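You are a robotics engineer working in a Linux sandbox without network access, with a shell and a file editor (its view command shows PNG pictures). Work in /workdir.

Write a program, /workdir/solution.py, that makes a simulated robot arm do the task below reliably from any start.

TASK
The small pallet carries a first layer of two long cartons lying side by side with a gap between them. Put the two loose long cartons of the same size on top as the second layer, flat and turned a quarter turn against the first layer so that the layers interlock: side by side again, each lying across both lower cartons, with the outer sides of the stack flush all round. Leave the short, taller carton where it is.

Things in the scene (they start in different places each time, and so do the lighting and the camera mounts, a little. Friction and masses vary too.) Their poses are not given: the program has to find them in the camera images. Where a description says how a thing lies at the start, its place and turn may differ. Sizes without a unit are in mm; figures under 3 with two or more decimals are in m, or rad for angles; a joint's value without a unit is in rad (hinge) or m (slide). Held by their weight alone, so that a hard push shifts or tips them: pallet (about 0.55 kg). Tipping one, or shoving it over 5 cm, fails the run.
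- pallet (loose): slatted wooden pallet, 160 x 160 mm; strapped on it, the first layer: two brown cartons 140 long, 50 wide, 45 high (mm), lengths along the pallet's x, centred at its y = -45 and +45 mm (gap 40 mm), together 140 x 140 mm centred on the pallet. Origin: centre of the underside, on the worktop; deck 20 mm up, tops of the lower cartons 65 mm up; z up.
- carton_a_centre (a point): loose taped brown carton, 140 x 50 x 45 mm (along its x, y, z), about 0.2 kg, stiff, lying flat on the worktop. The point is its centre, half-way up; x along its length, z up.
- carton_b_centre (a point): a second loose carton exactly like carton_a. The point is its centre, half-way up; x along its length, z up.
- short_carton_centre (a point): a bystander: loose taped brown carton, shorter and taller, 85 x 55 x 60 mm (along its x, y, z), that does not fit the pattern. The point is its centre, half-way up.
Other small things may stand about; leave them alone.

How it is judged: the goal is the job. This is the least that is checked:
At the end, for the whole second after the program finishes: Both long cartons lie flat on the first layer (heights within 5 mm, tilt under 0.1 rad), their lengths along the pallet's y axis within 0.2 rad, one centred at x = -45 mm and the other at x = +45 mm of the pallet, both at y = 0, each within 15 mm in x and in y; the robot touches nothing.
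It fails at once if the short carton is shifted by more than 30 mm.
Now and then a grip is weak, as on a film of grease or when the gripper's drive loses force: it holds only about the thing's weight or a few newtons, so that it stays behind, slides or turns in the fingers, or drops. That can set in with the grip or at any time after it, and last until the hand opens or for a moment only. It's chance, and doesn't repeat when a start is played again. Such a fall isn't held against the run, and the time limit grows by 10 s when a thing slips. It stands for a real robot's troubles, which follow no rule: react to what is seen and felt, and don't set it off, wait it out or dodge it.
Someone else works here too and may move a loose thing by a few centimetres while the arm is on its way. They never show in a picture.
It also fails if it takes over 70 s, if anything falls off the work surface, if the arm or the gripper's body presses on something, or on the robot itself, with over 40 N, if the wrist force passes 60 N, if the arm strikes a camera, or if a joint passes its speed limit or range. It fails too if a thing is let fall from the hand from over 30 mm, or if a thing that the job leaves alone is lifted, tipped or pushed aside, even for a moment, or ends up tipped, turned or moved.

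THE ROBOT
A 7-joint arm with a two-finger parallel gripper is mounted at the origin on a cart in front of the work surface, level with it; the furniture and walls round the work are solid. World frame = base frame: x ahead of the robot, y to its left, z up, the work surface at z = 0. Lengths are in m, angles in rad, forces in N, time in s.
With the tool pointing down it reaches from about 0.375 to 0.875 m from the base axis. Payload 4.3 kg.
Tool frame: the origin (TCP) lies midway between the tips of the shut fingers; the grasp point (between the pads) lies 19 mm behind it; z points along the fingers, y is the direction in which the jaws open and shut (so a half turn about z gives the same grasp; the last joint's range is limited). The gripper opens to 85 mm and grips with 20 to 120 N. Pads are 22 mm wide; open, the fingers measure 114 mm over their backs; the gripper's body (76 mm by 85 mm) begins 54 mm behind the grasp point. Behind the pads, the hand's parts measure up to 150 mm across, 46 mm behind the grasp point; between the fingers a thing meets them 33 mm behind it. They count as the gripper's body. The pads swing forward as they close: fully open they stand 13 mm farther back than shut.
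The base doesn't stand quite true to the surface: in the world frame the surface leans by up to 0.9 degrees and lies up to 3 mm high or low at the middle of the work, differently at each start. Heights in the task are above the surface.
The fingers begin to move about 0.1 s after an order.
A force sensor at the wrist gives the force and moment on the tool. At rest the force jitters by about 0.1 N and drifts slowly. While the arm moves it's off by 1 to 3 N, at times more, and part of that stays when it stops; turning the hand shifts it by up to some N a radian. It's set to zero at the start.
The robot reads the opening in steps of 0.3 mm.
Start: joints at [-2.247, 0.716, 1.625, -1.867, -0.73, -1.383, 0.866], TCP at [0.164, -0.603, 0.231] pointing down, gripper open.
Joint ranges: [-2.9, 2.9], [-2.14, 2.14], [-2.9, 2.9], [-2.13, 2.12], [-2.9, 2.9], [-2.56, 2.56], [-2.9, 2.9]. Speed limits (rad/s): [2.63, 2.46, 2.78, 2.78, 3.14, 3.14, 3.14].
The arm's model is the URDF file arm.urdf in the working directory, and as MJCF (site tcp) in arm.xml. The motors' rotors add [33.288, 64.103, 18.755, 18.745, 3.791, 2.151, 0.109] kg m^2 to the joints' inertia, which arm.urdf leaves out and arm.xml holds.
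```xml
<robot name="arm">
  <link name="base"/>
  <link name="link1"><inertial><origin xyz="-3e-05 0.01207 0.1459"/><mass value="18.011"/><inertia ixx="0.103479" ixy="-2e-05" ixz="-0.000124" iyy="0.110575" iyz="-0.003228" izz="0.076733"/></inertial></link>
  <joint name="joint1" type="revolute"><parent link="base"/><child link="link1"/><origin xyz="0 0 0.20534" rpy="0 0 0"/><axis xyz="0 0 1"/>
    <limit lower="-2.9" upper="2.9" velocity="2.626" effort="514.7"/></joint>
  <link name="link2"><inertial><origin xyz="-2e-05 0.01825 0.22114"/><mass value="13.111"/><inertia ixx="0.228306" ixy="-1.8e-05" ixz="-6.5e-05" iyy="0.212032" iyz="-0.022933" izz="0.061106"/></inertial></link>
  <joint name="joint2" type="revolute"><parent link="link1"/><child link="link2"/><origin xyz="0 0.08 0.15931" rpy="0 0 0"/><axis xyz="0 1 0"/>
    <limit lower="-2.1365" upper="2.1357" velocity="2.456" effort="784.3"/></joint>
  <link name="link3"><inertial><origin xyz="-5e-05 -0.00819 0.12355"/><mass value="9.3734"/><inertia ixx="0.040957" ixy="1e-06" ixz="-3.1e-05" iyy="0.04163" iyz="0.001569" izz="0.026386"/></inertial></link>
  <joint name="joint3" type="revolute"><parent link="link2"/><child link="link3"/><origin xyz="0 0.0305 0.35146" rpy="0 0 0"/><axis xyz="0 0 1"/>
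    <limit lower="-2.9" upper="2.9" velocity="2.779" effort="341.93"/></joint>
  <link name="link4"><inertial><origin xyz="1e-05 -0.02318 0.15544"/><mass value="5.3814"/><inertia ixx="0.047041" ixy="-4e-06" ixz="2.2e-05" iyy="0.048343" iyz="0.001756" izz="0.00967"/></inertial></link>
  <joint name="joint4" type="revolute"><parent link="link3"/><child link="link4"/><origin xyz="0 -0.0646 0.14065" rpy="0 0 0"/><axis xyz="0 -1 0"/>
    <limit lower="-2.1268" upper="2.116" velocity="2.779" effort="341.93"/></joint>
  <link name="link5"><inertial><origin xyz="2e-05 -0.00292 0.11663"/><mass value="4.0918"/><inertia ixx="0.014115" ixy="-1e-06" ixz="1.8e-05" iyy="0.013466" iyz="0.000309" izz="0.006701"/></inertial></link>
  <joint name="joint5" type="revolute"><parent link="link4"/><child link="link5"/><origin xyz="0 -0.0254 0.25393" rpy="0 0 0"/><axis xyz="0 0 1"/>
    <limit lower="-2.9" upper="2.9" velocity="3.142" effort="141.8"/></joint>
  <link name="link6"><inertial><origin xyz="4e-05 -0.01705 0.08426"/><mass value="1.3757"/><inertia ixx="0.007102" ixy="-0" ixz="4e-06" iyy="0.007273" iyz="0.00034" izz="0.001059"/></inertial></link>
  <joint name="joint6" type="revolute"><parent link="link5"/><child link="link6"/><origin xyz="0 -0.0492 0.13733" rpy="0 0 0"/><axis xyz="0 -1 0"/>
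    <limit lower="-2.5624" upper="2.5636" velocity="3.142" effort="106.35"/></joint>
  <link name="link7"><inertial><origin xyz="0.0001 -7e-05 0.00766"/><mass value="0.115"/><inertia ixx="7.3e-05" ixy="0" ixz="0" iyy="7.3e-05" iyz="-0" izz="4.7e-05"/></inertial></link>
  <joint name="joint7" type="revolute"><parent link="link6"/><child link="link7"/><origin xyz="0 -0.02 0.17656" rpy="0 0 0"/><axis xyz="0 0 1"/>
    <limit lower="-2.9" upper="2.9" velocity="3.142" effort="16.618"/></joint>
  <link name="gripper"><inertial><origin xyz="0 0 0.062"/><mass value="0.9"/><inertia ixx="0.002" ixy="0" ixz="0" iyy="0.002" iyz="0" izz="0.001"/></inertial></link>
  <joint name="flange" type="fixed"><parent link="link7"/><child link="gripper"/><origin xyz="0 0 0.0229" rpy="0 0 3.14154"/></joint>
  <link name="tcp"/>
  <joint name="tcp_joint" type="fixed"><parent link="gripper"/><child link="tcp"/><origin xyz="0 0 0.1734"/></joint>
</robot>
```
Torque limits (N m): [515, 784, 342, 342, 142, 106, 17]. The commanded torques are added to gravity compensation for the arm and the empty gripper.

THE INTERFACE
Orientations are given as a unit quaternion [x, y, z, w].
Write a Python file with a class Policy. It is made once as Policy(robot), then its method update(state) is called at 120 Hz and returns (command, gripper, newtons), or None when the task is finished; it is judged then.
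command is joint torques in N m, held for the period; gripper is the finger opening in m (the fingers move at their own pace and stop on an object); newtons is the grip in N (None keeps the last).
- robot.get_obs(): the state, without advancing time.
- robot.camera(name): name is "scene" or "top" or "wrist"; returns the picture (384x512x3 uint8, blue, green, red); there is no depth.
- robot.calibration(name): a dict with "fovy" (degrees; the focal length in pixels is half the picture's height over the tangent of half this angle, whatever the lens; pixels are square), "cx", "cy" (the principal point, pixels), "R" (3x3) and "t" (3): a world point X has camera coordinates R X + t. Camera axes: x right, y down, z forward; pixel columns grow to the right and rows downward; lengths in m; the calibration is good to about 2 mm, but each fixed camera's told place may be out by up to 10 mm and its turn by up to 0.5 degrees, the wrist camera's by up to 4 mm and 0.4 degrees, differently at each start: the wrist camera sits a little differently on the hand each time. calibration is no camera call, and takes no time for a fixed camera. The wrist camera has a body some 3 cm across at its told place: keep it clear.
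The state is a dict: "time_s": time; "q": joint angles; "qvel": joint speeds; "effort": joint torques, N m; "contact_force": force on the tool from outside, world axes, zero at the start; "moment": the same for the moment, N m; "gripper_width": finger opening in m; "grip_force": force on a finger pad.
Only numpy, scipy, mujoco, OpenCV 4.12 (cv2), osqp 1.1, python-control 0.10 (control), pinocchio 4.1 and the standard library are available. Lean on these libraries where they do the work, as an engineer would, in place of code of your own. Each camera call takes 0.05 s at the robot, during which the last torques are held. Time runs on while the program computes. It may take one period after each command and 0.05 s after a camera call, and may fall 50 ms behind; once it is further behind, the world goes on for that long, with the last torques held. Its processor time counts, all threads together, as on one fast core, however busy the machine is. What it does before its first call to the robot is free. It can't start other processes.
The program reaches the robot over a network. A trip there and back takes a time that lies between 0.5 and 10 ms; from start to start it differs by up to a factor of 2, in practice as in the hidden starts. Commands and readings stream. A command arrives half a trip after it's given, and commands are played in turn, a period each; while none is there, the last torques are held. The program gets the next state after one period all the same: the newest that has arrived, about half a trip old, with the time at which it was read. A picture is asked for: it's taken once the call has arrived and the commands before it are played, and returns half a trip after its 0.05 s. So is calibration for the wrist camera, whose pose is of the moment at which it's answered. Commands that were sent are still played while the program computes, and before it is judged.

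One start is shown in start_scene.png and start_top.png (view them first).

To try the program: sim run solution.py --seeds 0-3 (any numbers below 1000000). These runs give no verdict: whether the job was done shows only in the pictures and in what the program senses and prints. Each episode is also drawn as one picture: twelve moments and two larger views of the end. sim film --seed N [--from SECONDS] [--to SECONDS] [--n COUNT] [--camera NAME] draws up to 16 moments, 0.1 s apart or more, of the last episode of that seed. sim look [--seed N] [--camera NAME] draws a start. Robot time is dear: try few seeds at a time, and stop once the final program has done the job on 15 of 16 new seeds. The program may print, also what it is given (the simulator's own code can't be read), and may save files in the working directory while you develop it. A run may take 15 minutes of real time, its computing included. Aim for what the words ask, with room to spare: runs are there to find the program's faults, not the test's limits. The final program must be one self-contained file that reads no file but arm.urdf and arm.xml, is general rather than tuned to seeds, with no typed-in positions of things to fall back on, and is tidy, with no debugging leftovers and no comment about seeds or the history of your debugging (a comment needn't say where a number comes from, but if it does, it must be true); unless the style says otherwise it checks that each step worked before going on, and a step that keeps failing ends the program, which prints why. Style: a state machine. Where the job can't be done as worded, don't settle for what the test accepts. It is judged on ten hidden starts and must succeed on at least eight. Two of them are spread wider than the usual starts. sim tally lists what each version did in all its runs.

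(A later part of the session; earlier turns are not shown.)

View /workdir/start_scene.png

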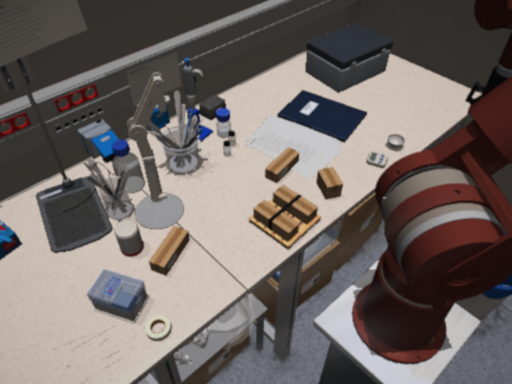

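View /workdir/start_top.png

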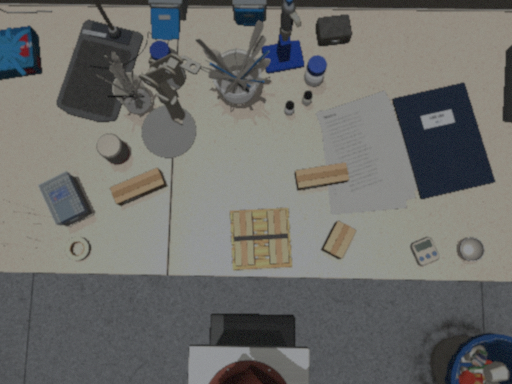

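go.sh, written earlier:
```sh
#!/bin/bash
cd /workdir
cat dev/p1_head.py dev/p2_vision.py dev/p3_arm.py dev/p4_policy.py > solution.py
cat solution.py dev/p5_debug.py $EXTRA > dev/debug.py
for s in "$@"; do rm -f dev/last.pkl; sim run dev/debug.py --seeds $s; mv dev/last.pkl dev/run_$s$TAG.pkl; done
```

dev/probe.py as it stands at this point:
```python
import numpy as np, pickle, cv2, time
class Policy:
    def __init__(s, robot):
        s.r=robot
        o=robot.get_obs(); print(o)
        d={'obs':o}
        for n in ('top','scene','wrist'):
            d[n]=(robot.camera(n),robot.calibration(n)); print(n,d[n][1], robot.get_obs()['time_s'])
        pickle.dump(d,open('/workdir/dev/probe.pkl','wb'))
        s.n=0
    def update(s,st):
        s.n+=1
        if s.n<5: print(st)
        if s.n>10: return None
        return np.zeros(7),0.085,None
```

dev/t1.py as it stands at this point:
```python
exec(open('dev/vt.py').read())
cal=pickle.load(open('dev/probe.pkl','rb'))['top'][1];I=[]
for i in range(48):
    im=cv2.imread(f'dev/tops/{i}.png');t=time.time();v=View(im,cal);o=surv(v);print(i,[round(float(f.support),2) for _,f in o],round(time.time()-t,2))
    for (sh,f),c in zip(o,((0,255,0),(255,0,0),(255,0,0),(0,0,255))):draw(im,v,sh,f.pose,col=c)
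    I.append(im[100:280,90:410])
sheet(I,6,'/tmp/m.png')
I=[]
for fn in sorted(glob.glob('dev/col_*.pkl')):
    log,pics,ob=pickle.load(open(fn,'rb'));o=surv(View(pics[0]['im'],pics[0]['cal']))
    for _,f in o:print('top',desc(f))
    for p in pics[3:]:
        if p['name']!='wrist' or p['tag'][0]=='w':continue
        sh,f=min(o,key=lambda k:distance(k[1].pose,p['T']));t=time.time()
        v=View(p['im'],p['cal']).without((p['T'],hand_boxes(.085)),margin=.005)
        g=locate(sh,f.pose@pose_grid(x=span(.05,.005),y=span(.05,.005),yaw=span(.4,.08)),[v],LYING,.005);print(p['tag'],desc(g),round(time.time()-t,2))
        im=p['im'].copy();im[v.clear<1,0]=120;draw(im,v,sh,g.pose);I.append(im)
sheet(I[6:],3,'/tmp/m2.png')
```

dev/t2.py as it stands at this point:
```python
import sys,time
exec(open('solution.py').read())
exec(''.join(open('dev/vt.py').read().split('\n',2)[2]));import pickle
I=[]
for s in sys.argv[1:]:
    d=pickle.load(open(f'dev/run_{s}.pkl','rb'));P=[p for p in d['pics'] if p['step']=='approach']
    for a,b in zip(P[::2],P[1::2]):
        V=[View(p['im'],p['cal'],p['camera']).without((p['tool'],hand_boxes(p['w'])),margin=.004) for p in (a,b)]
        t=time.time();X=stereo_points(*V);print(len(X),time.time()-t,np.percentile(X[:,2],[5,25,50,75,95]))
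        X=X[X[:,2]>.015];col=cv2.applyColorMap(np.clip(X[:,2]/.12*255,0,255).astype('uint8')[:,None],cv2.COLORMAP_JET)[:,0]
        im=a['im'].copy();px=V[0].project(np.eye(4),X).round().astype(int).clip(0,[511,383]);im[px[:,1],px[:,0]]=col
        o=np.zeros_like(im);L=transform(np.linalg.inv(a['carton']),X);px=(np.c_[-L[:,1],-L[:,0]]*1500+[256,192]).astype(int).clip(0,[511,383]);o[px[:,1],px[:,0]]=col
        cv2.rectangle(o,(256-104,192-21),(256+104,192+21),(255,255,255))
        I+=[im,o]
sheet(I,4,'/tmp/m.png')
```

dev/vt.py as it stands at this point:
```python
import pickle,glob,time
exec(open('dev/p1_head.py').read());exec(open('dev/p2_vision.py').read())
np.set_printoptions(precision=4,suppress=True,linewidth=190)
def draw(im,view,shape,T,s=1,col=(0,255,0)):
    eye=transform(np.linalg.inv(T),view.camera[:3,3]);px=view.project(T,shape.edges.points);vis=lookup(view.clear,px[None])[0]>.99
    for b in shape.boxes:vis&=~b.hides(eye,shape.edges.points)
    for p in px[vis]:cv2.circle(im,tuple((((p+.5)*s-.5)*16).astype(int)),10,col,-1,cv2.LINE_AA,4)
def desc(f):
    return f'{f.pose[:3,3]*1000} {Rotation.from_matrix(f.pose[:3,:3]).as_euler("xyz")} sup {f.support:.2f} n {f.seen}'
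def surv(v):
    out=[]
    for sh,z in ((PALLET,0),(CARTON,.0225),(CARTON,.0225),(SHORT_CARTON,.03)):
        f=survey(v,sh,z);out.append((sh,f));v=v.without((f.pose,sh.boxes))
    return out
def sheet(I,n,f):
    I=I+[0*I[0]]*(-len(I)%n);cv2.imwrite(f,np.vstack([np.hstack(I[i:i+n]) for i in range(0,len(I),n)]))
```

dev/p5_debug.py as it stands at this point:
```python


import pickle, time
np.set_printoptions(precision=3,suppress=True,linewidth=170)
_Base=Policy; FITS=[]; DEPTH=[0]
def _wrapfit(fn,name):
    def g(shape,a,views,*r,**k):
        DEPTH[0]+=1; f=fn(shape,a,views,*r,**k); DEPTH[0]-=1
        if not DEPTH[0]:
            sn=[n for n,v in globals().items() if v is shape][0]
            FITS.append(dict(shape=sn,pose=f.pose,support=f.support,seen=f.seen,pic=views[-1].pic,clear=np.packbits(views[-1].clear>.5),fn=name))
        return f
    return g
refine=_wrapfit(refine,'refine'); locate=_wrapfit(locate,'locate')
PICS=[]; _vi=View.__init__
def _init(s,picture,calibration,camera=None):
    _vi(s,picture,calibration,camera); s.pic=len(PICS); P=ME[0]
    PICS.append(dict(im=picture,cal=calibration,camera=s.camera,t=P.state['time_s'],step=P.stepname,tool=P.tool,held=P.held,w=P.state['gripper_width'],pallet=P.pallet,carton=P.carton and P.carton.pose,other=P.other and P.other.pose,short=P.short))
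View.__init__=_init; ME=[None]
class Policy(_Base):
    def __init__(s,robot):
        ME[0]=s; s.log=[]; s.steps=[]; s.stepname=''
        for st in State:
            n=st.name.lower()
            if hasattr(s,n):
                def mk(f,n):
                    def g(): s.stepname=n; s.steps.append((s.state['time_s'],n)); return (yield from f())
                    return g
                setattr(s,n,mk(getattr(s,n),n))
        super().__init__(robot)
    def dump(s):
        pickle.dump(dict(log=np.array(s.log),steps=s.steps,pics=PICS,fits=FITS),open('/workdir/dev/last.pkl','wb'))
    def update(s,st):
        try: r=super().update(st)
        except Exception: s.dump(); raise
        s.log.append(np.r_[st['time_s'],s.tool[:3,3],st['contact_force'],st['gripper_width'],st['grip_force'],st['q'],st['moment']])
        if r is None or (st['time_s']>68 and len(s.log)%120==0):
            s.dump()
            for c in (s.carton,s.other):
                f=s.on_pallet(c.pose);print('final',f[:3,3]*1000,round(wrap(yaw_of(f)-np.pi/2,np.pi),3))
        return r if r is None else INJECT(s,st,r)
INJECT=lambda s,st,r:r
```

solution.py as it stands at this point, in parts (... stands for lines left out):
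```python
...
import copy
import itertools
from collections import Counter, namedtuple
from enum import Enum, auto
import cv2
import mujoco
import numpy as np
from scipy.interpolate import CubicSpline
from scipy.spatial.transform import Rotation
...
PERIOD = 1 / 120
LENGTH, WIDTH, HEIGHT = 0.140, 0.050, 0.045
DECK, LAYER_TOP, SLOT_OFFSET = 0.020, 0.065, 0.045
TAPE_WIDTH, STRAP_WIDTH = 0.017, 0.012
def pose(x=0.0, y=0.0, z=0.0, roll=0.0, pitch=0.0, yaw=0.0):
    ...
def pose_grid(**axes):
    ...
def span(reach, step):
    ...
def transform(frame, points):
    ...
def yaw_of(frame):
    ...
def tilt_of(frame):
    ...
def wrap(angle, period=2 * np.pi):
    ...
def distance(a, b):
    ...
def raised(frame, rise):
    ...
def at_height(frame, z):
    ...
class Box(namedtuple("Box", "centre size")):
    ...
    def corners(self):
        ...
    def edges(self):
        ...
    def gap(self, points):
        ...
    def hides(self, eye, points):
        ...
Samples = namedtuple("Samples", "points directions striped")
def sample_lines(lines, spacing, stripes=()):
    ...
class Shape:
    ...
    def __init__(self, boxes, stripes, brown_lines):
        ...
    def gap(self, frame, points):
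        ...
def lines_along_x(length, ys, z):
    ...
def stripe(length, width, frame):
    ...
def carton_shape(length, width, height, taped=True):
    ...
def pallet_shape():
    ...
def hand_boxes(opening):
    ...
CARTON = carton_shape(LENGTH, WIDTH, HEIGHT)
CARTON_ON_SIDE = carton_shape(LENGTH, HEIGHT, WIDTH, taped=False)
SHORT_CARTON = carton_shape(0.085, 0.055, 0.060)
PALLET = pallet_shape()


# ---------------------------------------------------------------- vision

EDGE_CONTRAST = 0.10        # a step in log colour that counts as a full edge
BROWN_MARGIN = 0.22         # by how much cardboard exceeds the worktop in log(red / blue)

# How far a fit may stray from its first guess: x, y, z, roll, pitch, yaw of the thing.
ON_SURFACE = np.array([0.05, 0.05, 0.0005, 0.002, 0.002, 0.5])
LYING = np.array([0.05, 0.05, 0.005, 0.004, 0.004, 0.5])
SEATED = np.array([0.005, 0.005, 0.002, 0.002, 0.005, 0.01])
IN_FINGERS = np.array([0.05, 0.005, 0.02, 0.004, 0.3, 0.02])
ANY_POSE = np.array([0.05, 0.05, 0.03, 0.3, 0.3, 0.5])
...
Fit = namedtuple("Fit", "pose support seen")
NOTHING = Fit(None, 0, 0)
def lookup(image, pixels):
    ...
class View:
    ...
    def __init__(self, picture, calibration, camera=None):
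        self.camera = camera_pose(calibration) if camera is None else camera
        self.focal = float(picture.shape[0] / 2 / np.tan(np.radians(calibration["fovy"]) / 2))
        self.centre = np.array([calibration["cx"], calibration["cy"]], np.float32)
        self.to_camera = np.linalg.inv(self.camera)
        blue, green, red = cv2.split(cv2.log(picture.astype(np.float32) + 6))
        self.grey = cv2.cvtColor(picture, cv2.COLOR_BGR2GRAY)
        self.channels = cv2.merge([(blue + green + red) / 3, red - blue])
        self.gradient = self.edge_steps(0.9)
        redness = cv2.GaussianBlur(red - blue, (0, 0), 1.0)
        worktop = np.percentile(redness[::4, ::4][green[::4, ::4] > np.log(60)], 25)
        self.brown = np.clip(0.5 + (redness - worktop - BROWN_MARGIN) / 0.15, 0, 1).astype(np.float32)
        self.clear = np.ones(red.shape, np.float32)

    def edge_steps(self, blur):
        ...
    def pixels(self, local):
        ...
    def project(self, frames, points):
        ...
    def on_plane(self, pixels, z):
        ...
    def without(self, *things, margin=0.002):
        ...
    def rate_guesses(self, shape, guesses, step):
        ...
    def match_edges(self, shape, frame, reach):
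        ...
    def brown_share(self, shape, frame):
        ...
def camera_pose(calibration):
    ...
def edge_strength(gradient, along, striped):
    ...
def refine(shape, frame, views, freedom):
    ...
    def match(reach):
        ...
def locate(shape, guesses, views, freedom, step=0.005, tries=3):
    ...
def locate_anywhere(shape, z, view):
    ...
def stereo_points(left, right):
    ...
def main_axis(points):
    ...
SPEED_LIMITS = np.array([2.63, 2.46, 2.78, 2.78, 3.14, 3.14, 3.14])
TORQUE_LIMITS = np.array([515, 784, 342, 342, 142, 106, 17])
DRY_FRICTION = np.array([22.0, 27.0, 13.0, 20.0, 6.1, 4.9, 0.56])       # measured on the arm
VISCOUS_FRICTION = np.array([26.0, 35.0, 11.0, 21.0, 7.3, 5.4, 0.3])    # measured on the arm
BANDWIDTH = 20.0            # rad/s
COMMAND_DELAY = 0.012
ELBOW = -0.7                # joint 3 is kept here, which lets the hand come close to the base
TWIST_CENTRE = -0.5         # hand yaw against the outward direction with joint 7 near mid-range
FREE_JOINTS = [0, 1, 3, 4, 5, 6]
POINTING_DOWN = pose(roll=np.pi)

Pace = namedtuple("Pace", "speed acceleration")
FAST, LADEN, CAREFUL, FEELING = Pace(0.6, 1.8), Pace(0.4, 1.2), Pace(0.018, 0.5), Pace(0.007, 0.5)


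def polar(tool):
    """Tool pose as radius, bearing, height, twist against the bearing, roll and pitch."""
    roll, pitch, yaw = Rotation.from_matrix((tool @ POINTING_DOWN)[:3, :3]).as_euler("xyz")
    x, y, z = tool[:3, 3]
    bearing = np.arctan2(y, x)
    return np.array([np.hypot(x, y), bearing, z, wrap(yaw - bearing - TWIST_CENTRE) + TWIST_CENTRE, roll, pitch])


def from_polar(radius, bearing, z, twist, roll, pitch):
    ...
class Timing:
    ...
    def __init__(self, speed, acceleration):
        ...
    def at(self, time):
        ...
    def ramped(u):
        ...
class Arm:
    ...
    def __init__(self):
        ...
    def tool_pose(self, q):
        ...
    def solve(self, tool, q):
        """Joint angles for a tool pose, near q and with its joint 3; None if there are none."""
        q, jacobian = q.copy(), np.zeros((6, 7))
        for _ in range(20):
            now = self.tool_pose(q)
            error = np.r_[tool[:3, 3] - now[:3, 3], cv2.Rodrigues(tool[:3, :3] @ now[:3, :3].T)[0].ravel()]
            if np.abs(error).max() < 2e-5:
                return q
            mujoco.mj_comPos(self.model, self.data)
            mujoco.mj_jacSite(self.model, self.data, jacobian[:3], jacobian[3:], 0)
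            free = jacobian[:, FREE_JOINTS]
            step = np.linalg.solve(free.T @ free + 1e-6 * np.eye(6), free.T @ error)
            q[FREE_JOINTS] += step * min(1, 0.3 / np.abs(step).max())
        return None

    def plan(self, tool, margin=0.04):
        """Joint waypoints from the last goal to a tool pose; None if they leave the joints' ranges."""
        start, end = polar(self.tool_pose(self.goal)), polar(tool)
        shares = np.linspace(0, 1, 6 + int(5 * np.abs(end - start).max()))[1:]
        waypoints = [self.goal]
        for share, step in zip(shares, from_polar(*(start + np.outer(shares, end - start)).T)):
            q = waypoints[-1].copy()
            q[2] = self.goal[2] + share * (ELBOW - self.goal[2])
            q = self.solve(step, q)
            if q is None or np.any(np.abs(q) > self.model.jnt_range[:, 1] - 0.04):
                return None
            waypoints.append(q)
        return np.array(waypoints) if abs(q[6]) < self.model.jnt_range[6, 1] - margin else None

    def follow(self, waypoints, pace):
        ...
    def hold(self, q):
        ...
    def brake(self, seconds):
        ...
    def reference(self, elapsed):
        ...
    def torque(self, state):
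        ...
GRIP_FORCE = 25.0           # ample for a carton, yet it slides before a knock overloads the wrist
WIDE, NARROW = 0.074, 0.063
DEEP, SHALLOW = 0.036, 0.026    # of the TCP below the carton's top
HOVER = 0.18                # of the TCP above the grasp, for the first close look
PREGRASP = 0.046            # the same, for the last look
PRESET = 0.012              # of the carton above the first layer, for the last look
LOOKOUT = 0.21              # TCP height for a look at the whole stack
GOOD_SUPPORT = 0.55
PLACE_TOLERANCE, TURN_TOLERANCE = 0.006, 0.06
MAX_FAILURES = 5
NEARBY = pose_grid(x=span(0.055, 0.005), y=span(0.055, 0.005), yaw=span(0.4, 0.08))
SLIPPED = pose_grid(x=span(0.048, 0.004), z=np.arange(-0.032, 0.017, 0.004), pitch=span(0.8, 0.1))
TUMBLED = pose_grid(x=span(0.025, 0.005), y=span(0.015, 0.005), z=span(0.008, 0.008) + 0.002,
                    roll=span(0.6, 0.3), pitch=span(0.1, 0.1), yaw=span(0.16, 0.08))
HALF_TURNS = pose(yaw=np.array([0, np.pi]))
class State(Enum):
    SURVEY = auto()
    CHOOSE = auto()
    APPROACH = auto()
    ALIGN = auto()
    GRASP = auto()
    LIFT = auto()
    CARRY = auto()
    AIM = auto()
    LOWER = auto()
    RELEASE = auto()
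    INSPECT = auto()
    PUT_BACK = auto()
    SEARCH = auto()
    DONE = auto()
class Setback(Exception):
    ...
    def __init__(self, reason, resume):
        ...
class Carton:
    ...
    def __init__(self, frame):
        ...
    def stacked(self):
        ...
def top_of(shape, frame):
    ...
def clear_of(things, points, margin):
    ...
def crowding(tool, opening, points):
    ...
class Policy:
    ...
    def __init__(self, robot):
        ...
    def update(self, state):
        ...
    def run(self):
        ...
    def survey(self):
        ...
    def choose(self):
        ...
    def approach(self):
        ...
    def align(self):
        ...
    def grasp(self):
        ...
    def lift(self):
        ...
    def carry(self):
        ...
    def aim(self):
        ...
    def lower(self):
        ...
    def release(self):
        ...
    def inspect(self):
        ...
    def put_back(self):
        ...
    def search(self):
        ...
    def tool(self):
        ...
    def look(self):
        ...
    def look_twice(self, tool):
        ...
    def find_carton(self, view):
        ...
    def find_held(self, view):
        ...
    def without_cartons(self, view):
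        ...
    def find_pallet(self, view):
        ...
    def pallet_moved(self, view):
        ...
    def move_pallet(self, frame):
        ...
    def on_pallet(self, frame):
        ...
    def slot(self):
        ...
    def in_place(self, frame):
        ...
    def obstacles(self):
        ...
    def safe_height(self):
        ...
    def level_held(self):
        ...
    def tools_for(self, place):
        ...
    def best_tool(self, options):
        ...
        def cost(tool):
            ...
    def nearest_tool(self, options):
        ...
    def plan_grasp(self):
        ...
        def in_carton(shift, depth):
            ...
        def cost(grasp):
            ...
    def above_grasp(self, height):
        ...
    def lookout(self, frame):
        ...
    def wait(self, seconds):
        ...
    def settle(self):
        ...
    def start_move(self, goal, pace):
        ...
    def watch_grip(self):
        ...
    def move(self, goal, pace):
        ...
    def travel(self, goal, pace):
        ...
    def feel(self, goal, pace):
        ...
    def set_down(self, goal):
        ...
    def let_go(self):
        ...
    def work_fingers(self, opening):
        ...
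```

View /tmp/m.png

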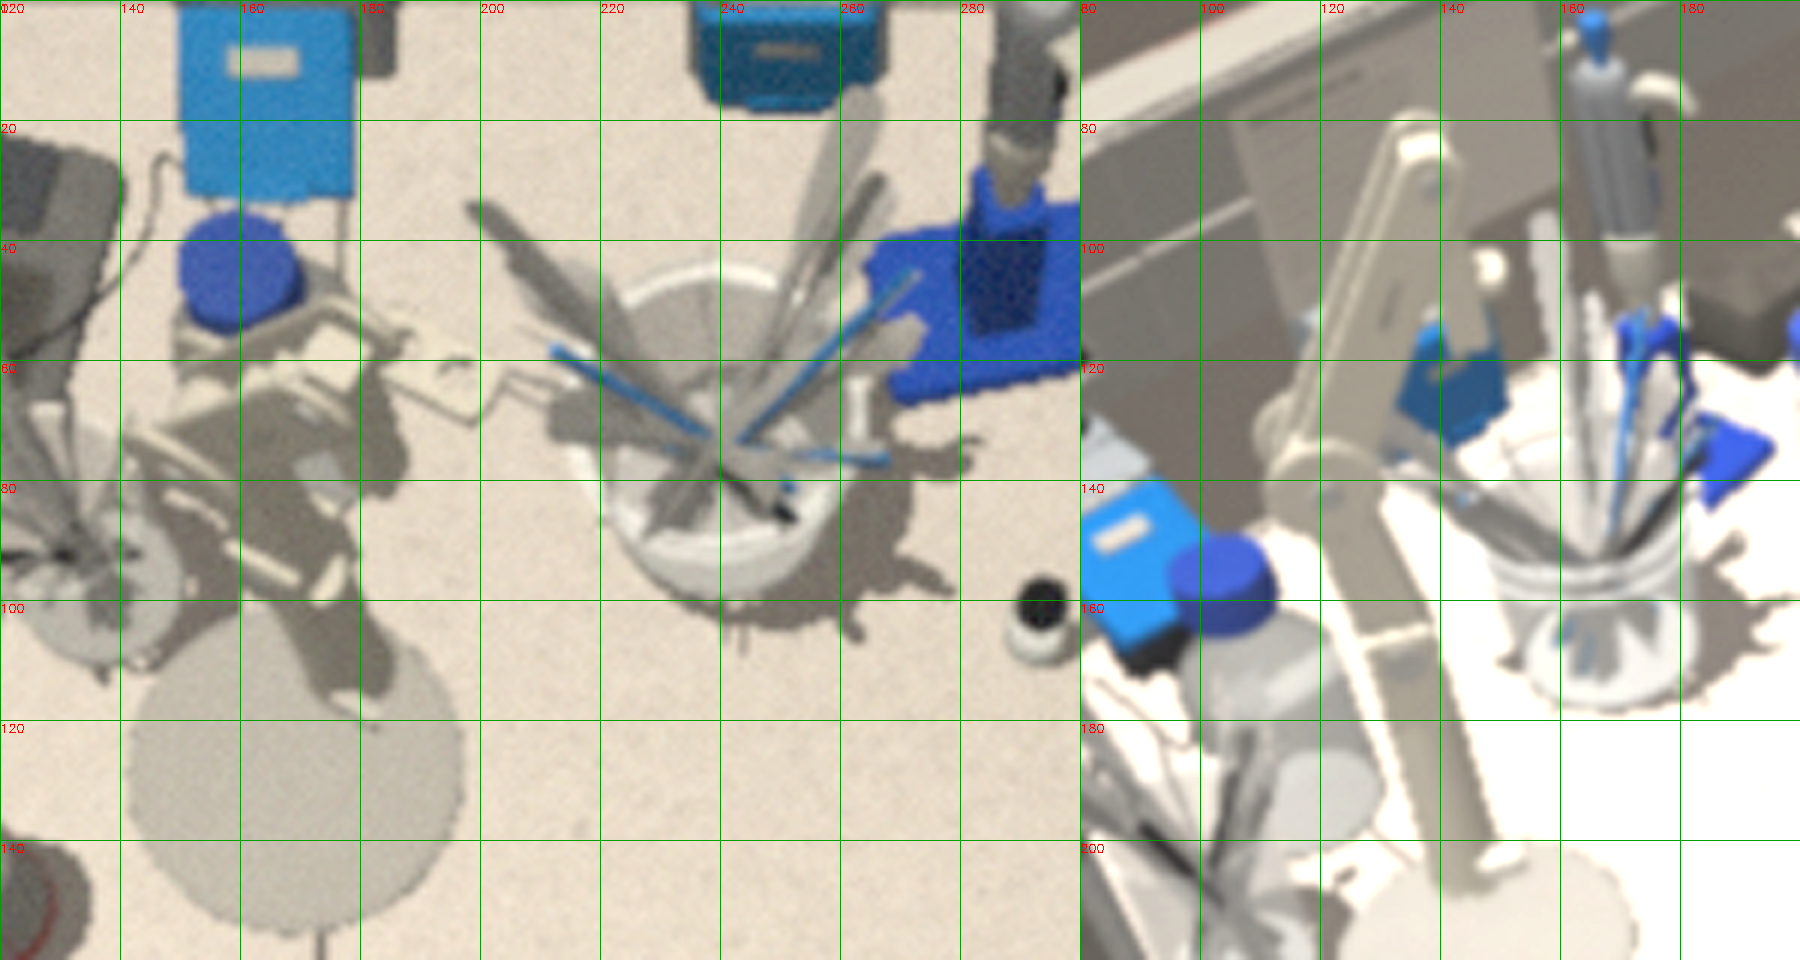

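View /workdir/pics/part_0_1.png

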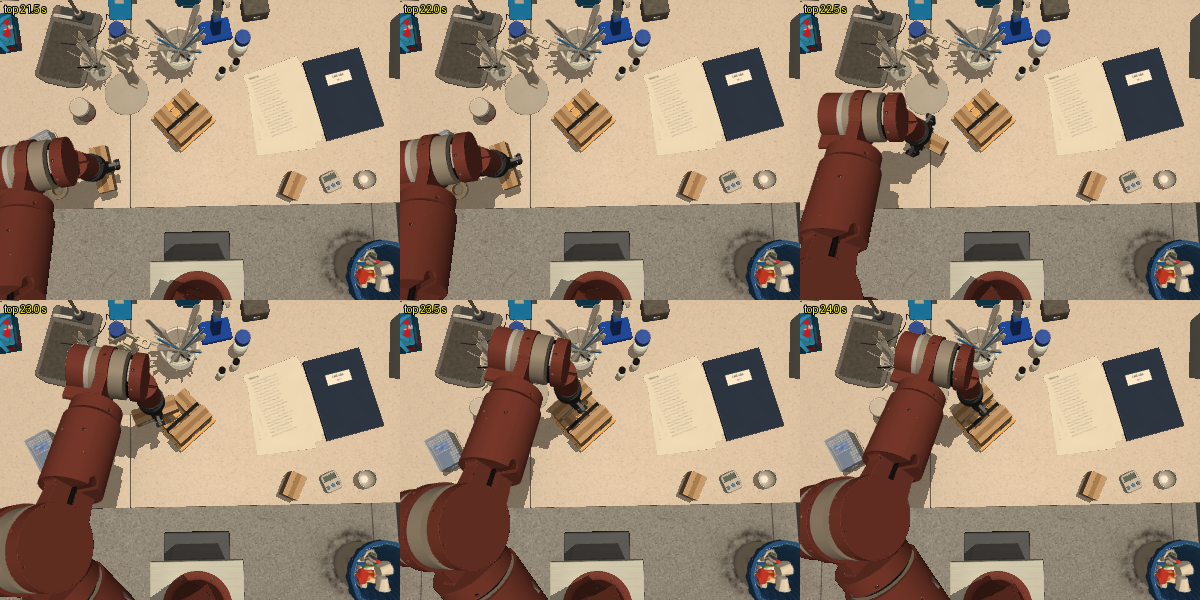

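```bash
cd /workdir; cat > dev/clear.py <<'E'
exec(open('solution.py').read());import pickle
np.set_printoptions(precision=3,suppress=True,linewidth=170)
d=pickle.load(open('dev/probe.pkl','rb'))
def ray(n,u,v):
    c=d[n][1];f=192/np.tan(np.radians(c['fovy'])/2);return -c['R'].T@c['t'],c['R'].T@[(u-c['cx'])/f,(v-c['cy'])/f,1]
P={}
for n,(a,b) in dict(foot=((178,114),(143,205)),elbow=((152,76),(118,139)),top=((176,59),(137,84)),head=((196,64),(148,104)),spat=((263,16),(157,96)),sp2=((199,35),(133,137)),sci=((273,55),(182,132)),cup=((240,72),(166,153))).items():
    o1,r1=ray('top',*a);o2,r2=ray('scene',*b);s=np.linalg.lstsq(np.c_[r1,-r2],o2-o1,rcond=None)[0];P[n]=(o1+s[0]*r1+o2+s[1]*r2)/2;print(n,P[n],np.linalg.norm(o1+s[0]*r1-o2-s[1]*r2).round(3))
lamp=np.vstack([np.linspace(P[a],P[b],15) for a,b in (('foot','elbow'),('elbow','top'),('top','head'))])
A=Arm()
def clearance(q):
    T=A.tool_pose(q);D=A.data;ax=D.xmat[6].reshape(3,3)[:,1];c=T[:3,3]+[0,0,.3729]
    rel=lamp-c;al=rel@ax;rad=np.linalg.norm(rel-np.outer(al,ax),axis=1)
    h=np.hypot(np.maximum(np.maximum(al-.16,-.035-al),0),np.maximum(rad-.052,0)).min()
    fa=np.linspace(D.xpos[4],D.xpos[5]+D.xmat[5].reshape(3,3)[:,2]*.09,10)
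    return min(h,np.linalg.norm(fa[:,None]-lamp,axis=2).min()-.065)-.02
if __name__=='__main__':
  for x,y,z in ((.68,.10,.085),(.72,.09,.075),(.735,.05,.075),(.75,.1,.075),(.70,.15,.075),(.74,-.05,.075),(.6,.2,.01),(.62,.33,.01),(.66,.2,.01),(.65,.08,.01),(.72,-.2,.01)):
    az=np.arctan2(y,x);row=[]
    for q3 in (-.7,0,.4,.8,1.2,1.5):
        q=A.solve(pose(x,y,z,yaw=az)@POINTING_DOWN,np.array([az-.5*q3,.9,q3,-1.5,-q3,-1,q3*.7]));row.append(f'{clearance(q)*1000:4.0f}(q4 {q[3]:.2f} q7 {q[6]:.1f} ez {A.data.xpos[4][2]:.2f})')
    print((x,y,z),*row)
E
python dev/clear.py
```

```text
foot [0.781 0.212 0.008] 0.003
elbow [0.781 0.225 0.292] 0.006
top [0.756 0.145 0.439] 0.014
head [0.78  0.116 0.351] 0.018
spat [ 0.951 -0.025  0.225] 0.016
sp2 [0.922 0.126 0.166] 0.039
sci [ 0.91  -0.058  0.076] 0.033
cup [0.877 0.035 0.057] 0.016
(0.68, 0.1, 0.085)   -4(q4 -1.12 q7 -0.3 ez 0.61)   14(q4 -1.35 q7 0.1 ez 0.69)   18(q4 -1.51 q7 0.3 ez 0.70)   17(q4 -1.65 q7 0.6 ez 0.68)   11(q4 -1.75 q7 0.8 ez 0.63)    8(q4 -1.80 q7 0.9 ez 0.55)
(0.72, 0.09, 0.075)  -20(q4 -0.98 q7 -0.3 ez 0.58)  -20(q4 -1.21 q7 0.1 ez 0.66)  -15(q4 -1.37 q7 0.3 ez 0.67)   -9(q4 -1.51 q7 0.6 ez 0.65)   -6(q4 -1.62 q7 0.8 ez 0.60)   -6(q4 -1.67 q7 0.9 ez 0.51)
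(0.735, 0.05, 0.075)  -27(q4 -0.94 q7 -0.3 ez 0.58)  -20(q4 -1.16 q7 0.1 ez 0.65)  -17(q4 -1.32 q7 0.3 ez 0.66)    0(q4 -1.47 q7 0.5 ez 0.64)   12(q4 -1.58 q7 0.7 ez 0.59)   17(q4 -1.63 q7 0.9 ez 0.51)
(0.75, 0.1, 0.075)  -29(q4 -0.85 q7 -0.3 ez 0.56)  -20(q4 -1.08 q7 0.1 ez 0.63)  -20(q4 -1.24 q7 0.3 ez 0.65)  -20(q4 -1.39 q7 0.5 ez 0.63)  -20(q4 -1.50 q7 0.7 ez 0.57)  -20(q4 -1.55 q7 0.8 ez 0.49)
(0.7, 0.15, 0.075)  -15(q4 -1.02 q7 -0.3 ez 0.59)  -19(q4 -1.25 q7 0.1 ez 0.67)  -20(q4 -1.41 q7 0.3 ez 0.68)  -16(q4 -1.55 q7 0.6 ez 0.66)   -9(q4 -1.66 q7 0.8 ez 0.60)   -5(q4 -1.71 q7 0.9 ez 0.52)
(0.74, -0.05, 0.075)    2(q4 -0.92 q7 -0.3 ez 0.57)    2(q4 -1.14 q7 0.1 ez 0.65)    6(q4 -1.30 q7 0.3 ez 0.66)   31(q4 -1.45 q7 0.5 ez 0.64)   62(q4 -1.56 q7 0.7 ez 0.58)   77(q4 -1.61 q7 0.8 ez 0.50)
(0.6, 0.2, 0.01)   95(q4 -1.31 q7 -0.5 ez 0.60)   84(q4 -1.56 q7 0.1 ez 0.68)   90(q4 -1.74 q7 0.4 ez 0.69)  102(q4 -1.88 q7 0.8 ez 0.67)  110(q4 -1.97 q7 1.0 ez 0.60)  108(q4 -2.01 q7 1.1 ez 0.49)
(0.62, 0.33, 0.01)  125(q4 -1.08 q7 -0.4 ez 0.56)  135(q4 -1.32 q7 0.1 ez 0.64)  141(q4 -1.49 q7 0.4 ez 0.65)  139(q4 -1.63 q7 0.7 ez 0.63)  132(q4 -1.74 q7 0.9 ez 0.56)  129(q4 -1.78 q7 1.0 ez 0.46)
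(0.66, 0.2, 0.01)   35(q4 -1.12 q7 -0.4 ez 0.57)   26(q4 -1.37 q7 0.1 ez 0.65)   31(q4 -1.54 q7 0.4 ez 0.66)   42(q4 -1.68 q7 0.7 ez 0.64)   50(q4 -1.78 q7 0.9 ez 0.56)   53(q4 -1.82 q7 1.0 ez 0.46)
(0.65, 0.08, 0.01)    8(q4 -1.24 q7 -0.4 ez 0.58)   53(q4 -1.49 q7 0.1 ez 0.67)   55(q4 -1.66 q7 0.4 ez 0.68)   47(q4 -1.80 q7 0.7 ez 0.65)   46(q4 -1.90 q7 0.9 ez 0.58)   47(q4 -1.94 q7 1.1 ez 0.48)
(0.72, -0.2, 0.01)  137(q4 -0.91 q7 -0.3 ez 0.53)  142(q4 -1.14 q7 0.1 ez 0.61)  136(q4 -1.31 q7 0.3 ez 0.62)  142(q4 -1.46 q7 0.6 ez 0.60)  159(q4 -1.57 q7 0.8 ez 0.53)  170(q4 -1.61 q7 0.9 ez 0.44)
```

```bash
cd /workdir; time (for s in $(seq 48 199); do f=$(sim look --seed $s --camera top | cut -d' ' -f2); mv $f dev/tops/$s.png; done); cat > dev/stats.py <<'E'
__name__='x';exec(open('dev/clear.py').read())
cal=d['top'][1];ref=cv2.imread('dev/tops/0.png');out={}
sift=cv2.SIFT_create(contrastThreshold=.02);k0,d0=sift.detectAndCompute(ref,None)
for i in range(200):
    im=cv2.imread(f'dev/tops/{i}.png');k,dd=sift.detectAndCompute(im,None)
    m=[a for a,b in cv2.BFMatcher().knnMatch(dd,d0,2) if a.distance<.8*b.distance]
    M,_=cv2.estimateAffinePartial2D(np.float32([k[a.queryIdx].pt for a in m]),np.float32([k0[a.trainIdx].pt for a in m]),ransacReprojThreshold=2)
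    v=View(cv2.warpAffine(im,M,(512,384),borderMode=cv2.BORDER_REPLICATE),cal);r=[]
    for sh,z in ((PALLET,0),(CARTON,.0225),(CARTON,.0225),(SHORT_CARTON,.03)):
        f=locate_anywhere(sh,z,v);r.append([*f.pose[:2,3],wrap(yaw_of(f.pose),np.pi),f.support]);v=v.without((f.pose,sh.boxes))
    out[i]=r
pickle.dump(np.array([out[i] for i in range(200)]),open('dev/stats.pkl','wb'))
E
python dev/stats.py >/dev/null; cat > dev/stats2.py <<'E'
__name__='x';exec(open('dev/clear.py').read())
S=pickle.load(open('dev/stats.pkl','rb'))
print('support min',S[:,:,3].min(0),S[:,:,3].argmin(0))
for k in range(3):print('pallet',k,np.percentile(S[:,0,k],[0,2,10,50,90,98,100]))
R=[]
for i,s in enumerate(S):
    x,y,t,_=s[0];row=[]
    for q3 in (-.7,.8,1.2):
        c=[]
        for sd in (-1,1):
            px,py=x+sd*.045*np.cos(t),y+sd*.045*np.sin(t);az=np.arctan2(py,px)
            c.append(clearance(A.solve(pose(px,py,.075,yaw=az)@POINTING_DOWN,np.array([az-.5*q3,.9,q3,-1.5,-q3,-1,q3*.7]))) if px>.55 else 1)
        row.append(min(c))
    R.append(row)
R=np.array(R)
for i in np.argsort(R[:,2])[:14]:print(i,S[i,0,:3],R[i]*1000)
C=S[:,1:3].reshape(-1,4);r=np.hypot(C[:,0],C[:,1]);print('r',np.sort(r)[[0,1,2,-3,-2,-1]],np.argsort(r)[[0,1,2,-3,-2,-1]]//2)
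print('pallet r min',np.argsort(S[:,0,0])[:4])
for n,p in (('lamp',(.76,.17)),('bottle',(.675,.375)),('tips',(.53,.5))):
    dd=np.hypot(*(C[:,:2]-p).T);o=np.argsort(dd)[:6];print(n,o//2,dd[o])
im=np.full((600,1100,3),255,'uint8')
for s in S:
    for k,c in enumerate(((0,160,0),(255,0,0),(255,0,0),(0,0,255))):cv2.circle(im,(int(550-s[k,1]*1000),int(900-s[k,0]*1000)),3,c,-1)
for p in lamp:cv2.circle(im,(int(550-p[1]*1000),int(900-p[0]*1000)),6,(0,0,0),-1)
cv2.imwrite('/tmp/m.png',im)
E
python dev/stats2.py | tail -n +9
```

View /tmp/m.png

```text
support min [0.394 0.791 0.68  0.642] [95 78 78 95]
pallet 0 [0.452 0.458 0.473 0.554 0.641 0.662 0.686]
pallet 1 [-0.127 -0.111 -0.061  0.019  0.08   0.099  0.105]
pallet 2 [-0.8   -0.768 -0.662 -0.03   0.644  0.76   1.374]
1 [0.641 0.035 0.705] [-14.688  42.351  41.741]
141 [ 0.673  0.051 -0.52 ] [-20.     30.534  43.226]
199 [ 0.653  0.07  -0.595] [-20.     41.143  47.208]
45 [0.611 0.052 0.491] [10.135 54.462 47.986]
56 [0.647 0.027 0.352] [-20.     43.034  49.315]
197 [0.596 0.076 0.105] [21.609 55.654 49.69 ]
118 [ 0.666  0.037 -0.465] [-20.     41.563  55.657]
139 [ 0.641  0.073 -0.692] [-20.     54.125  57.471]
176 [0.639 0.013 0.576] [-20.     56.48   61.537]
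161 [ 0.66   0.025 -0.396] [-20.     50.056  65.294]
31 [ 0.626  0.039 -0.048] [-20.     61.349  65.373]
93 [ 0.59   0.069 -0.114] [19.684 73.021 66.28 ]
53 [0.614 0.021 0.678] [-0.42  71.505 68.668]
135 [0.582 0.06  0.771] [49.587 69.833 68.915]
r [0.43  0.441 0.442 0.721 0.724 0.726] [ 44  76 133  26 149 156]
pallet r min [111   3  20  81]
lamp [147  98  43  94  16 192] [0.219 0.221 0.224 0.225 0.225 0.23 ]
bottle [ 23  74 187 192  91  26] [0.087 0.1   0.102 0.103 0.113 0.117]
tips [176  97 109  45  91   0] [0.125 0.129 0.132 0.134 0.134 0.139]

real	12m11.043s
user	0m7.870s
sys	0m3.707s
```

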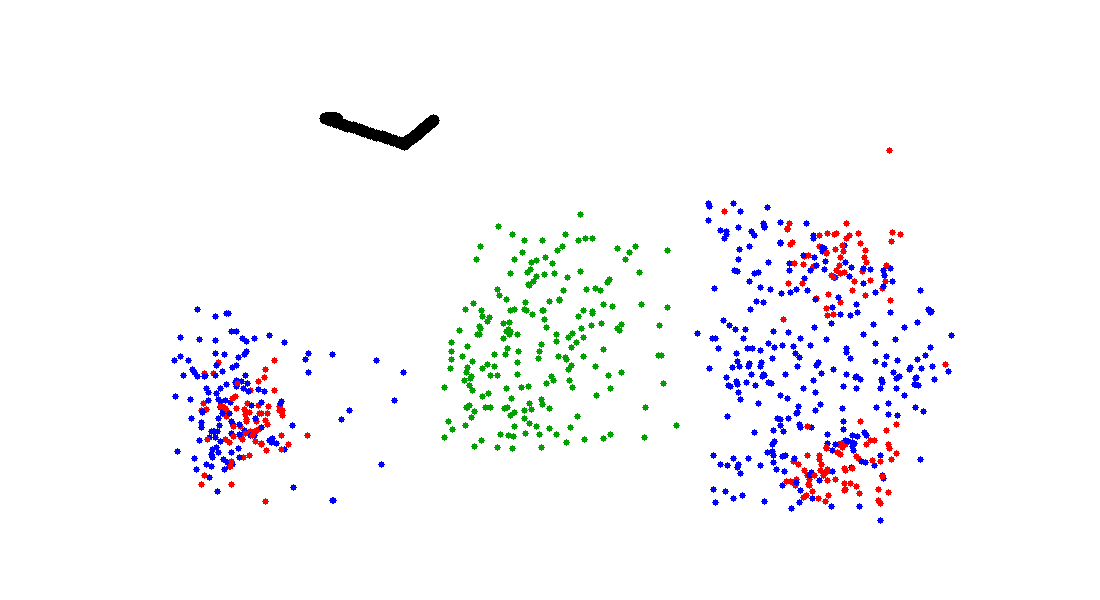

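```bash
cd /workdir; cat > dev/t3.py <<'E'
import sys
exec(open('solution.py').read())
exec(''.join(open('dev/vt.py').read().split('\n',2)[2]));import pickle
S=pickle.load(open('dev/stats.pkl','rb'));print(np.sort(S[:,0,3])[:8],np.argsort(S[:,0,3])[:8],np.sort(S[:,1:,3].min(1))[:8],np.argsort(S[:,1:,3].min(1))[:8])
cal=pickle.load(open('dev/probe.pkl','rb'))['top'][1];I=[]
for i in map(int,sys.argv[1:]):
    im=cv2.imread(f'dev/tops/{i}.png');v=View(im,cal);o=im.copy();b=cv2.cvtColor((v.brown*255).astype('uint8'),8)
    for sh,z in ((PALLET,0),(CARTON,.0225),(CARTON,.0225),(SHORT_CARTON,.03)):
        f=locate_anywhere(sh,z,v);print(i,desc(f));draw(o,v,sh,f.pose);v=v.without((f.pose,sh.boxes))
    I+=[im,b,o]
sheet(I,3,'/tmp/m.png')
E
python dev/t3.py 95 78 44
```

View /tmp/m.png

```text
[0.3939 0.5394 0.6625 0.7    0.7109 0.7129 0.7206 0.722 ] [ 95  78  24   6 154   3 107  46] [0.6415 0.6801 0.6993 0.7413 0.7697 0.7703 0.7814 0.7814] [ 95  78  15 151 154  85 146 138]
95 [522.0656  81.488    0.0234] [-0.      0.      1.3713] sup 0.40 n 657
95 [ 649.3221 -249.6816   22.4959] [-0.    -0.     1.738] sup 0.90 n 197
95 [ 525.2401 -314.2708   22.4982] [-0.      0.      0.3142] sup 0.94 n 184
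95 [473.6569 310.4949  30.0023] [-0.     -0.      0.4752] sup 0.65 n 154
78 [455.3515  83.3293   0.0036] [-0.0001 -0.      0.5278] sup 0.56 n 595
78 [459.3553 313.9299  22.4979] [-0.     -0.      0.5062] sup 0.80 n 197
78 [ 430.3557 -162.3468   22.5068] [-0.0001  0.      2.2872] sup 0.68 n 198
78 [ 631.9285 -237.7682   29.9991] [-0.      0.      2.5703] sup 0.82 n 155
44 [576.8373  43.4036  -0.0161] [-0.0001  0.      0.7612] sup 0.79 n 657
44 [ 556.1592 -247.1052   22.4934] [-0.      0.      0.9845] sup 0.89 n 198
44 [ 409.0066 -165.814    22.4954] [0.     0.     1.7793] sup 0.88 n 169
44 [424.1887 341.7619  29.9951] [-0.   -0.    2.42] sup 0.89 n 155
```

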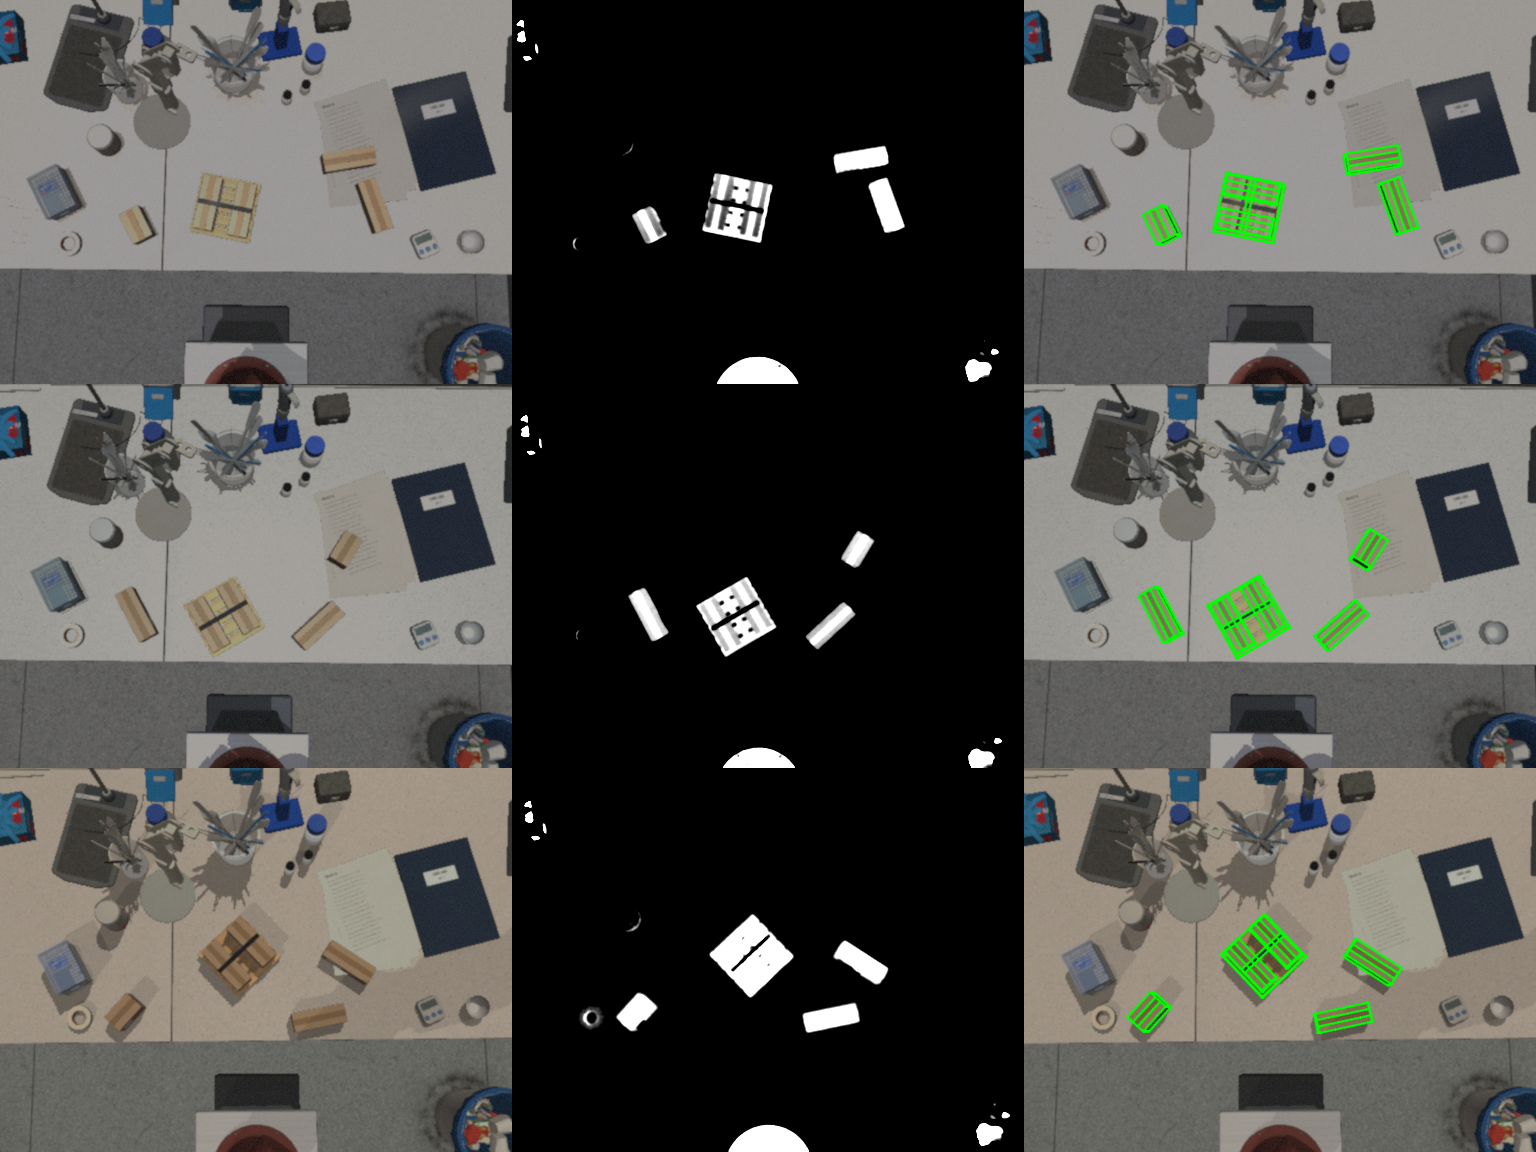

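```bash
cd /workdir; python - <<'E'
s=open('dev/p2_vision.py').read()
s=s.replace('''        worktop = np.percentile(redness[::4, ::4][green[::4, ::4] > np.log(60)], 25)
        self.brown = np.clip(0.5 + (redness - worktop - BROWN_MARGIN) / 0.15, 0, 1).astype(np.float32)
''','''        lit = redness[::4, ::4][green[::4, ::4] > np.log(60)]
        worktop = np.median(lit[lit < np.percentile(lit, 20) + 0.25])
        self.brown = np.clip(0.5 + (redness - worktop - BROWN_MARGIN) / 0.1, 0, 1).astype(np.float32)
''').replace("BROWN_MARGIN = 0.22         # by how much cardboard exceeds","BROWN_MARGIN = 0.14         # by how much cardboard at least exceeds")
open('dev/p2_vision.py','w').write(s)
s=open('dev/p3_arm.py').read()
a=s.index("ELBOW = ");b=s.index("FREE_JOINTS")
s=s[:a]+s[b:]
s=s.replace('''def polar(tool):''','''def elbow_for(radius):
    """Joint 3 for a tool radius. Elbow left lets the hand come close to the base; elbow right turns
    the long wrist housing back towards the base, away from whatever stands behind the work."""
    return np.interp(radius, (0.42, 0.64), (-0.7, 1.1))


def polar(tool, q):''').replace('''    """Tool pose as radius, bearing, height, twist against the bearing, roll and pitch."""''','''    """Tool pose as radius, bearing, height, twist against the bearing, roll and pitch. The twist is
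    counted so that it does not jump within the range of joint 7, given the posture q."""''')
s=s.replace("polar(tool, q)","polar(tool, elbow)").replace("given the posture q","at the given angle of joint 3")
s=s.replace('''    return np.array([np.hypot(x, y), bearing, z, wrap(yaw - bearing - TWIST_CENTRE) + TWIST_CENTRE, roll, pitch])''','''    middle = 0.75 * elbow
    return np.array([np.hypot(x, y), bearing, z, middle + wrap(yaw - bearing - middle), roll, pitch])''')
s=s.replace('''        start, end = polar(self.tool_pose(self.goal)), polar(tool)
        shares = np.linspace(0, 1, 6 + int(5 * np.abs(end - start).max()))[1:]
''','''        elbow = elbow_for(np.hypot(*tool[:2, 3]))
        if -0.3 < self.goal[2] - elbow < 0.15:
            elbow = self.goal[2]
        start, end = polar(self.tool_pose(self.goal), self.goal[2]), polar(tool, elbow)
        shares = np.linspace(0, 1, 6 + int(5 * np.abs([*(end - start), elbow - self.goal[2]]).max()))[1:]
''').replace("(ELBOW - self.goal[2])","(elbow - self.goal[2])")
open('dev/p3_arm.py','w').write(s)
s=open('dev/p5_debug.py').read()
s=s.replace("if r is None or (st['time_s']>68 and len(s.log)%120==0):\n            s.dump()","if len(s.steps)!=getattr(s,'ns',0) and s.stepname in ('aim','lower','inspect','grasp','search','put_back'): s.ns=len(s.steps); s.dump()\n        if r is None:\n            s.dump()")
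open('dev/p5_debug.py','w').write(s)
E
dev/go.sh; cat > dev/t4.py <<'E'
exec(open('solution.py').read());import pickle,glob
np.set_printoptions(precision=3,suppress=True,linewidth=170)
from multiprocessing import Pool
cal=pickle.load(open('dev/probe.pkl','rb'))['top'][1];S=pickle.load(open('dev/stats.pkl','rb'))
def one(i):
    v=View(cv2.imread(f'dev/tops/{i}.png'),cal);r=[];e=0
    for k,(sh,z) in enumerate(((PALLET,0),(CARTON,.0225),(CARTON,.0225),(SHORT_CARTON,.03))):
        f=locate_anywhere(sh,z,v);r.append(f.support)
        if k==0:w=locate(PALLET,f.pose@pose(yaw=np.pi/2)@pose_grid(x=span(.01,.005),y=span(.01,.005)),[v],ON_SURFACE).support
        e=max(e,np.hypot(*(S[i,[[0],[1,2],[1,2],[3]][k],:2]-f.pose[:2,3]).T).min())
        v=v.without((f.pose,sh.boxes))
    return r+[r[0]-w,-e]
import multiprocessing as mp
R=np.array(mp.get_context('fork').Pool(4).map(one,range(200)));print(R.min(0),R.argmin(0),np.sort(R[:,4])[:5])
E
python dev/t4.py
cat > dev/t5.py <<'E'
# dry run of all the moves of every sampled start: reach, joint limits and clearance to the stand
__name__='x';exec(open('dev/clear.py').read())
S=pickle.load(open('dev/stats.pkl','rb'));rng=np.random.default_rng(0)
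class R:
    def get_obs(s):return {'q':np.array([-2.247,.716,1.625,-1.867,-.73,-1.383,.866])}
    def calibration(s,n):return d['wrist'][1]
res=[]
for i,s in enumerate(S):
    p=Policy(R());T=[pose(*(r[:2]+rng.uniform(-.02,.02,2)),z,yaw=r[2]) for r,z in zip(s,(0,.0225,.0225,.03))]
    p.pallet,p.short=T[0],T[3];p.carton,p.other=Carton(T[1]),Carton(T[2]);st=dict(c=1,q4=0,q7=0,t=0,flip=0,cam=0)
    def move(goal,pace):
        w=p.arm.plan(goal)
        if w is None:raise Exception(f'unreach {goal[:3,3]}')
        p.arm.follow(w,pace);st['t']+=p.arm.timing.duration;st['c']=min(st['c'],*map(clearance,w));st['q4']=max(st['q4'],abs(w[:,3]).max());st['q7']=max(st['q7'],abs(w[:,6]).max())
        st['cam']=min(st['cam'],-1) if 0 else st['cam'] or 1
        for q in w: st['cam']=min(st['cam'],np.linalg.norm(lamp-(p.arm.tool_pose(q)@p.mount)[:3,3],axis=1).min()-.04)
        if np.abs(np.diff(w,axis=0)).max()>.5:print('jump',i)
        p.arm.hold(w[-1]);p.state={'q':w[-1]};yield
    p.move=move;p.look=lambda:None
    def run(g):
        try:
            while 1:next(g)
        except StopIteration as e:return e.value
    try:
        for k in (0,1):
            run(p.choose());above=p.carton.pose@pose(z=CARTON.top-DEEP+HOVER);run(p.look_twice(p.best_tool(above@HALF_TURNS@POINTING_DOWN)))
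            a=p.tool;p.plan_grasp();run(p.travel(p.above_grasp(PREGRASP),FAST));st['flip']+=a[:3,0]@p.tool[:3,0]<0;run(move(p.above_grasp(0),FAST));p.held=np.linalg.inv(p.grasp_pose)
            p.find_held=p.find_pallet=lambda v:None;p.pallet_moved=lambda v:False
            run(p.lift());run(p.carry());a=p.tool;run(p.aim());st['flip']+=a[:3,0]@p.tool[:3,0]<0;run(move(raised(p.tool,-.021),FAST));p.carton.pose=p.slot();p.held=None
            run(p.travel(p.lookout(p.pallet),FAST))
    except Exception as e:print(i,repr(e))
    res.append(list(st.values()))
res=np.array(res,float);print(list(st));print(res.min(0),res.argmin(0));print(res.max(0),res.argmax(0),res.mean(0));print(np.sort(res[:,0])[:8],np.argsort(res[:,0])[:8],np.sort(res[:,5])[:8],np.argsort(res[:,5])[:8])
E
python dev/t5.py | tail -n +9
```

```text
[ 0.699  0.8    0.75   0.798  0.175 -0.056] [ 95  96 146 173  95 130] [0.175 0.199 0.207 0.208 0.21 ]
41 Exception('unreach [0.548 0.326 0.189]')
118 Exception('unreach [0.64  0.052 0.109]')
['c', 'q4', 'q7', 't', 'flip', 'cam']
[0.026 1.915 0.866 4.27  0.    0.021] [  1 161   5 118   0 100]
[ 0.294  2.042  2.825 18.92   1.     0.351] [118  85 155  70   2 118] [ 0.121  1.958  2.035 15.302  0.035  0.149]
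[0.026 0.038 0.04  0.04  0.041 0.042 0.044 0.044] [  1 199 139  45 161 100 179 141] [0.021 0.027 0.031 0.04  0.044 0.045 0.048 0.05 ] [100 172 176 139 141 157 161 179]
```

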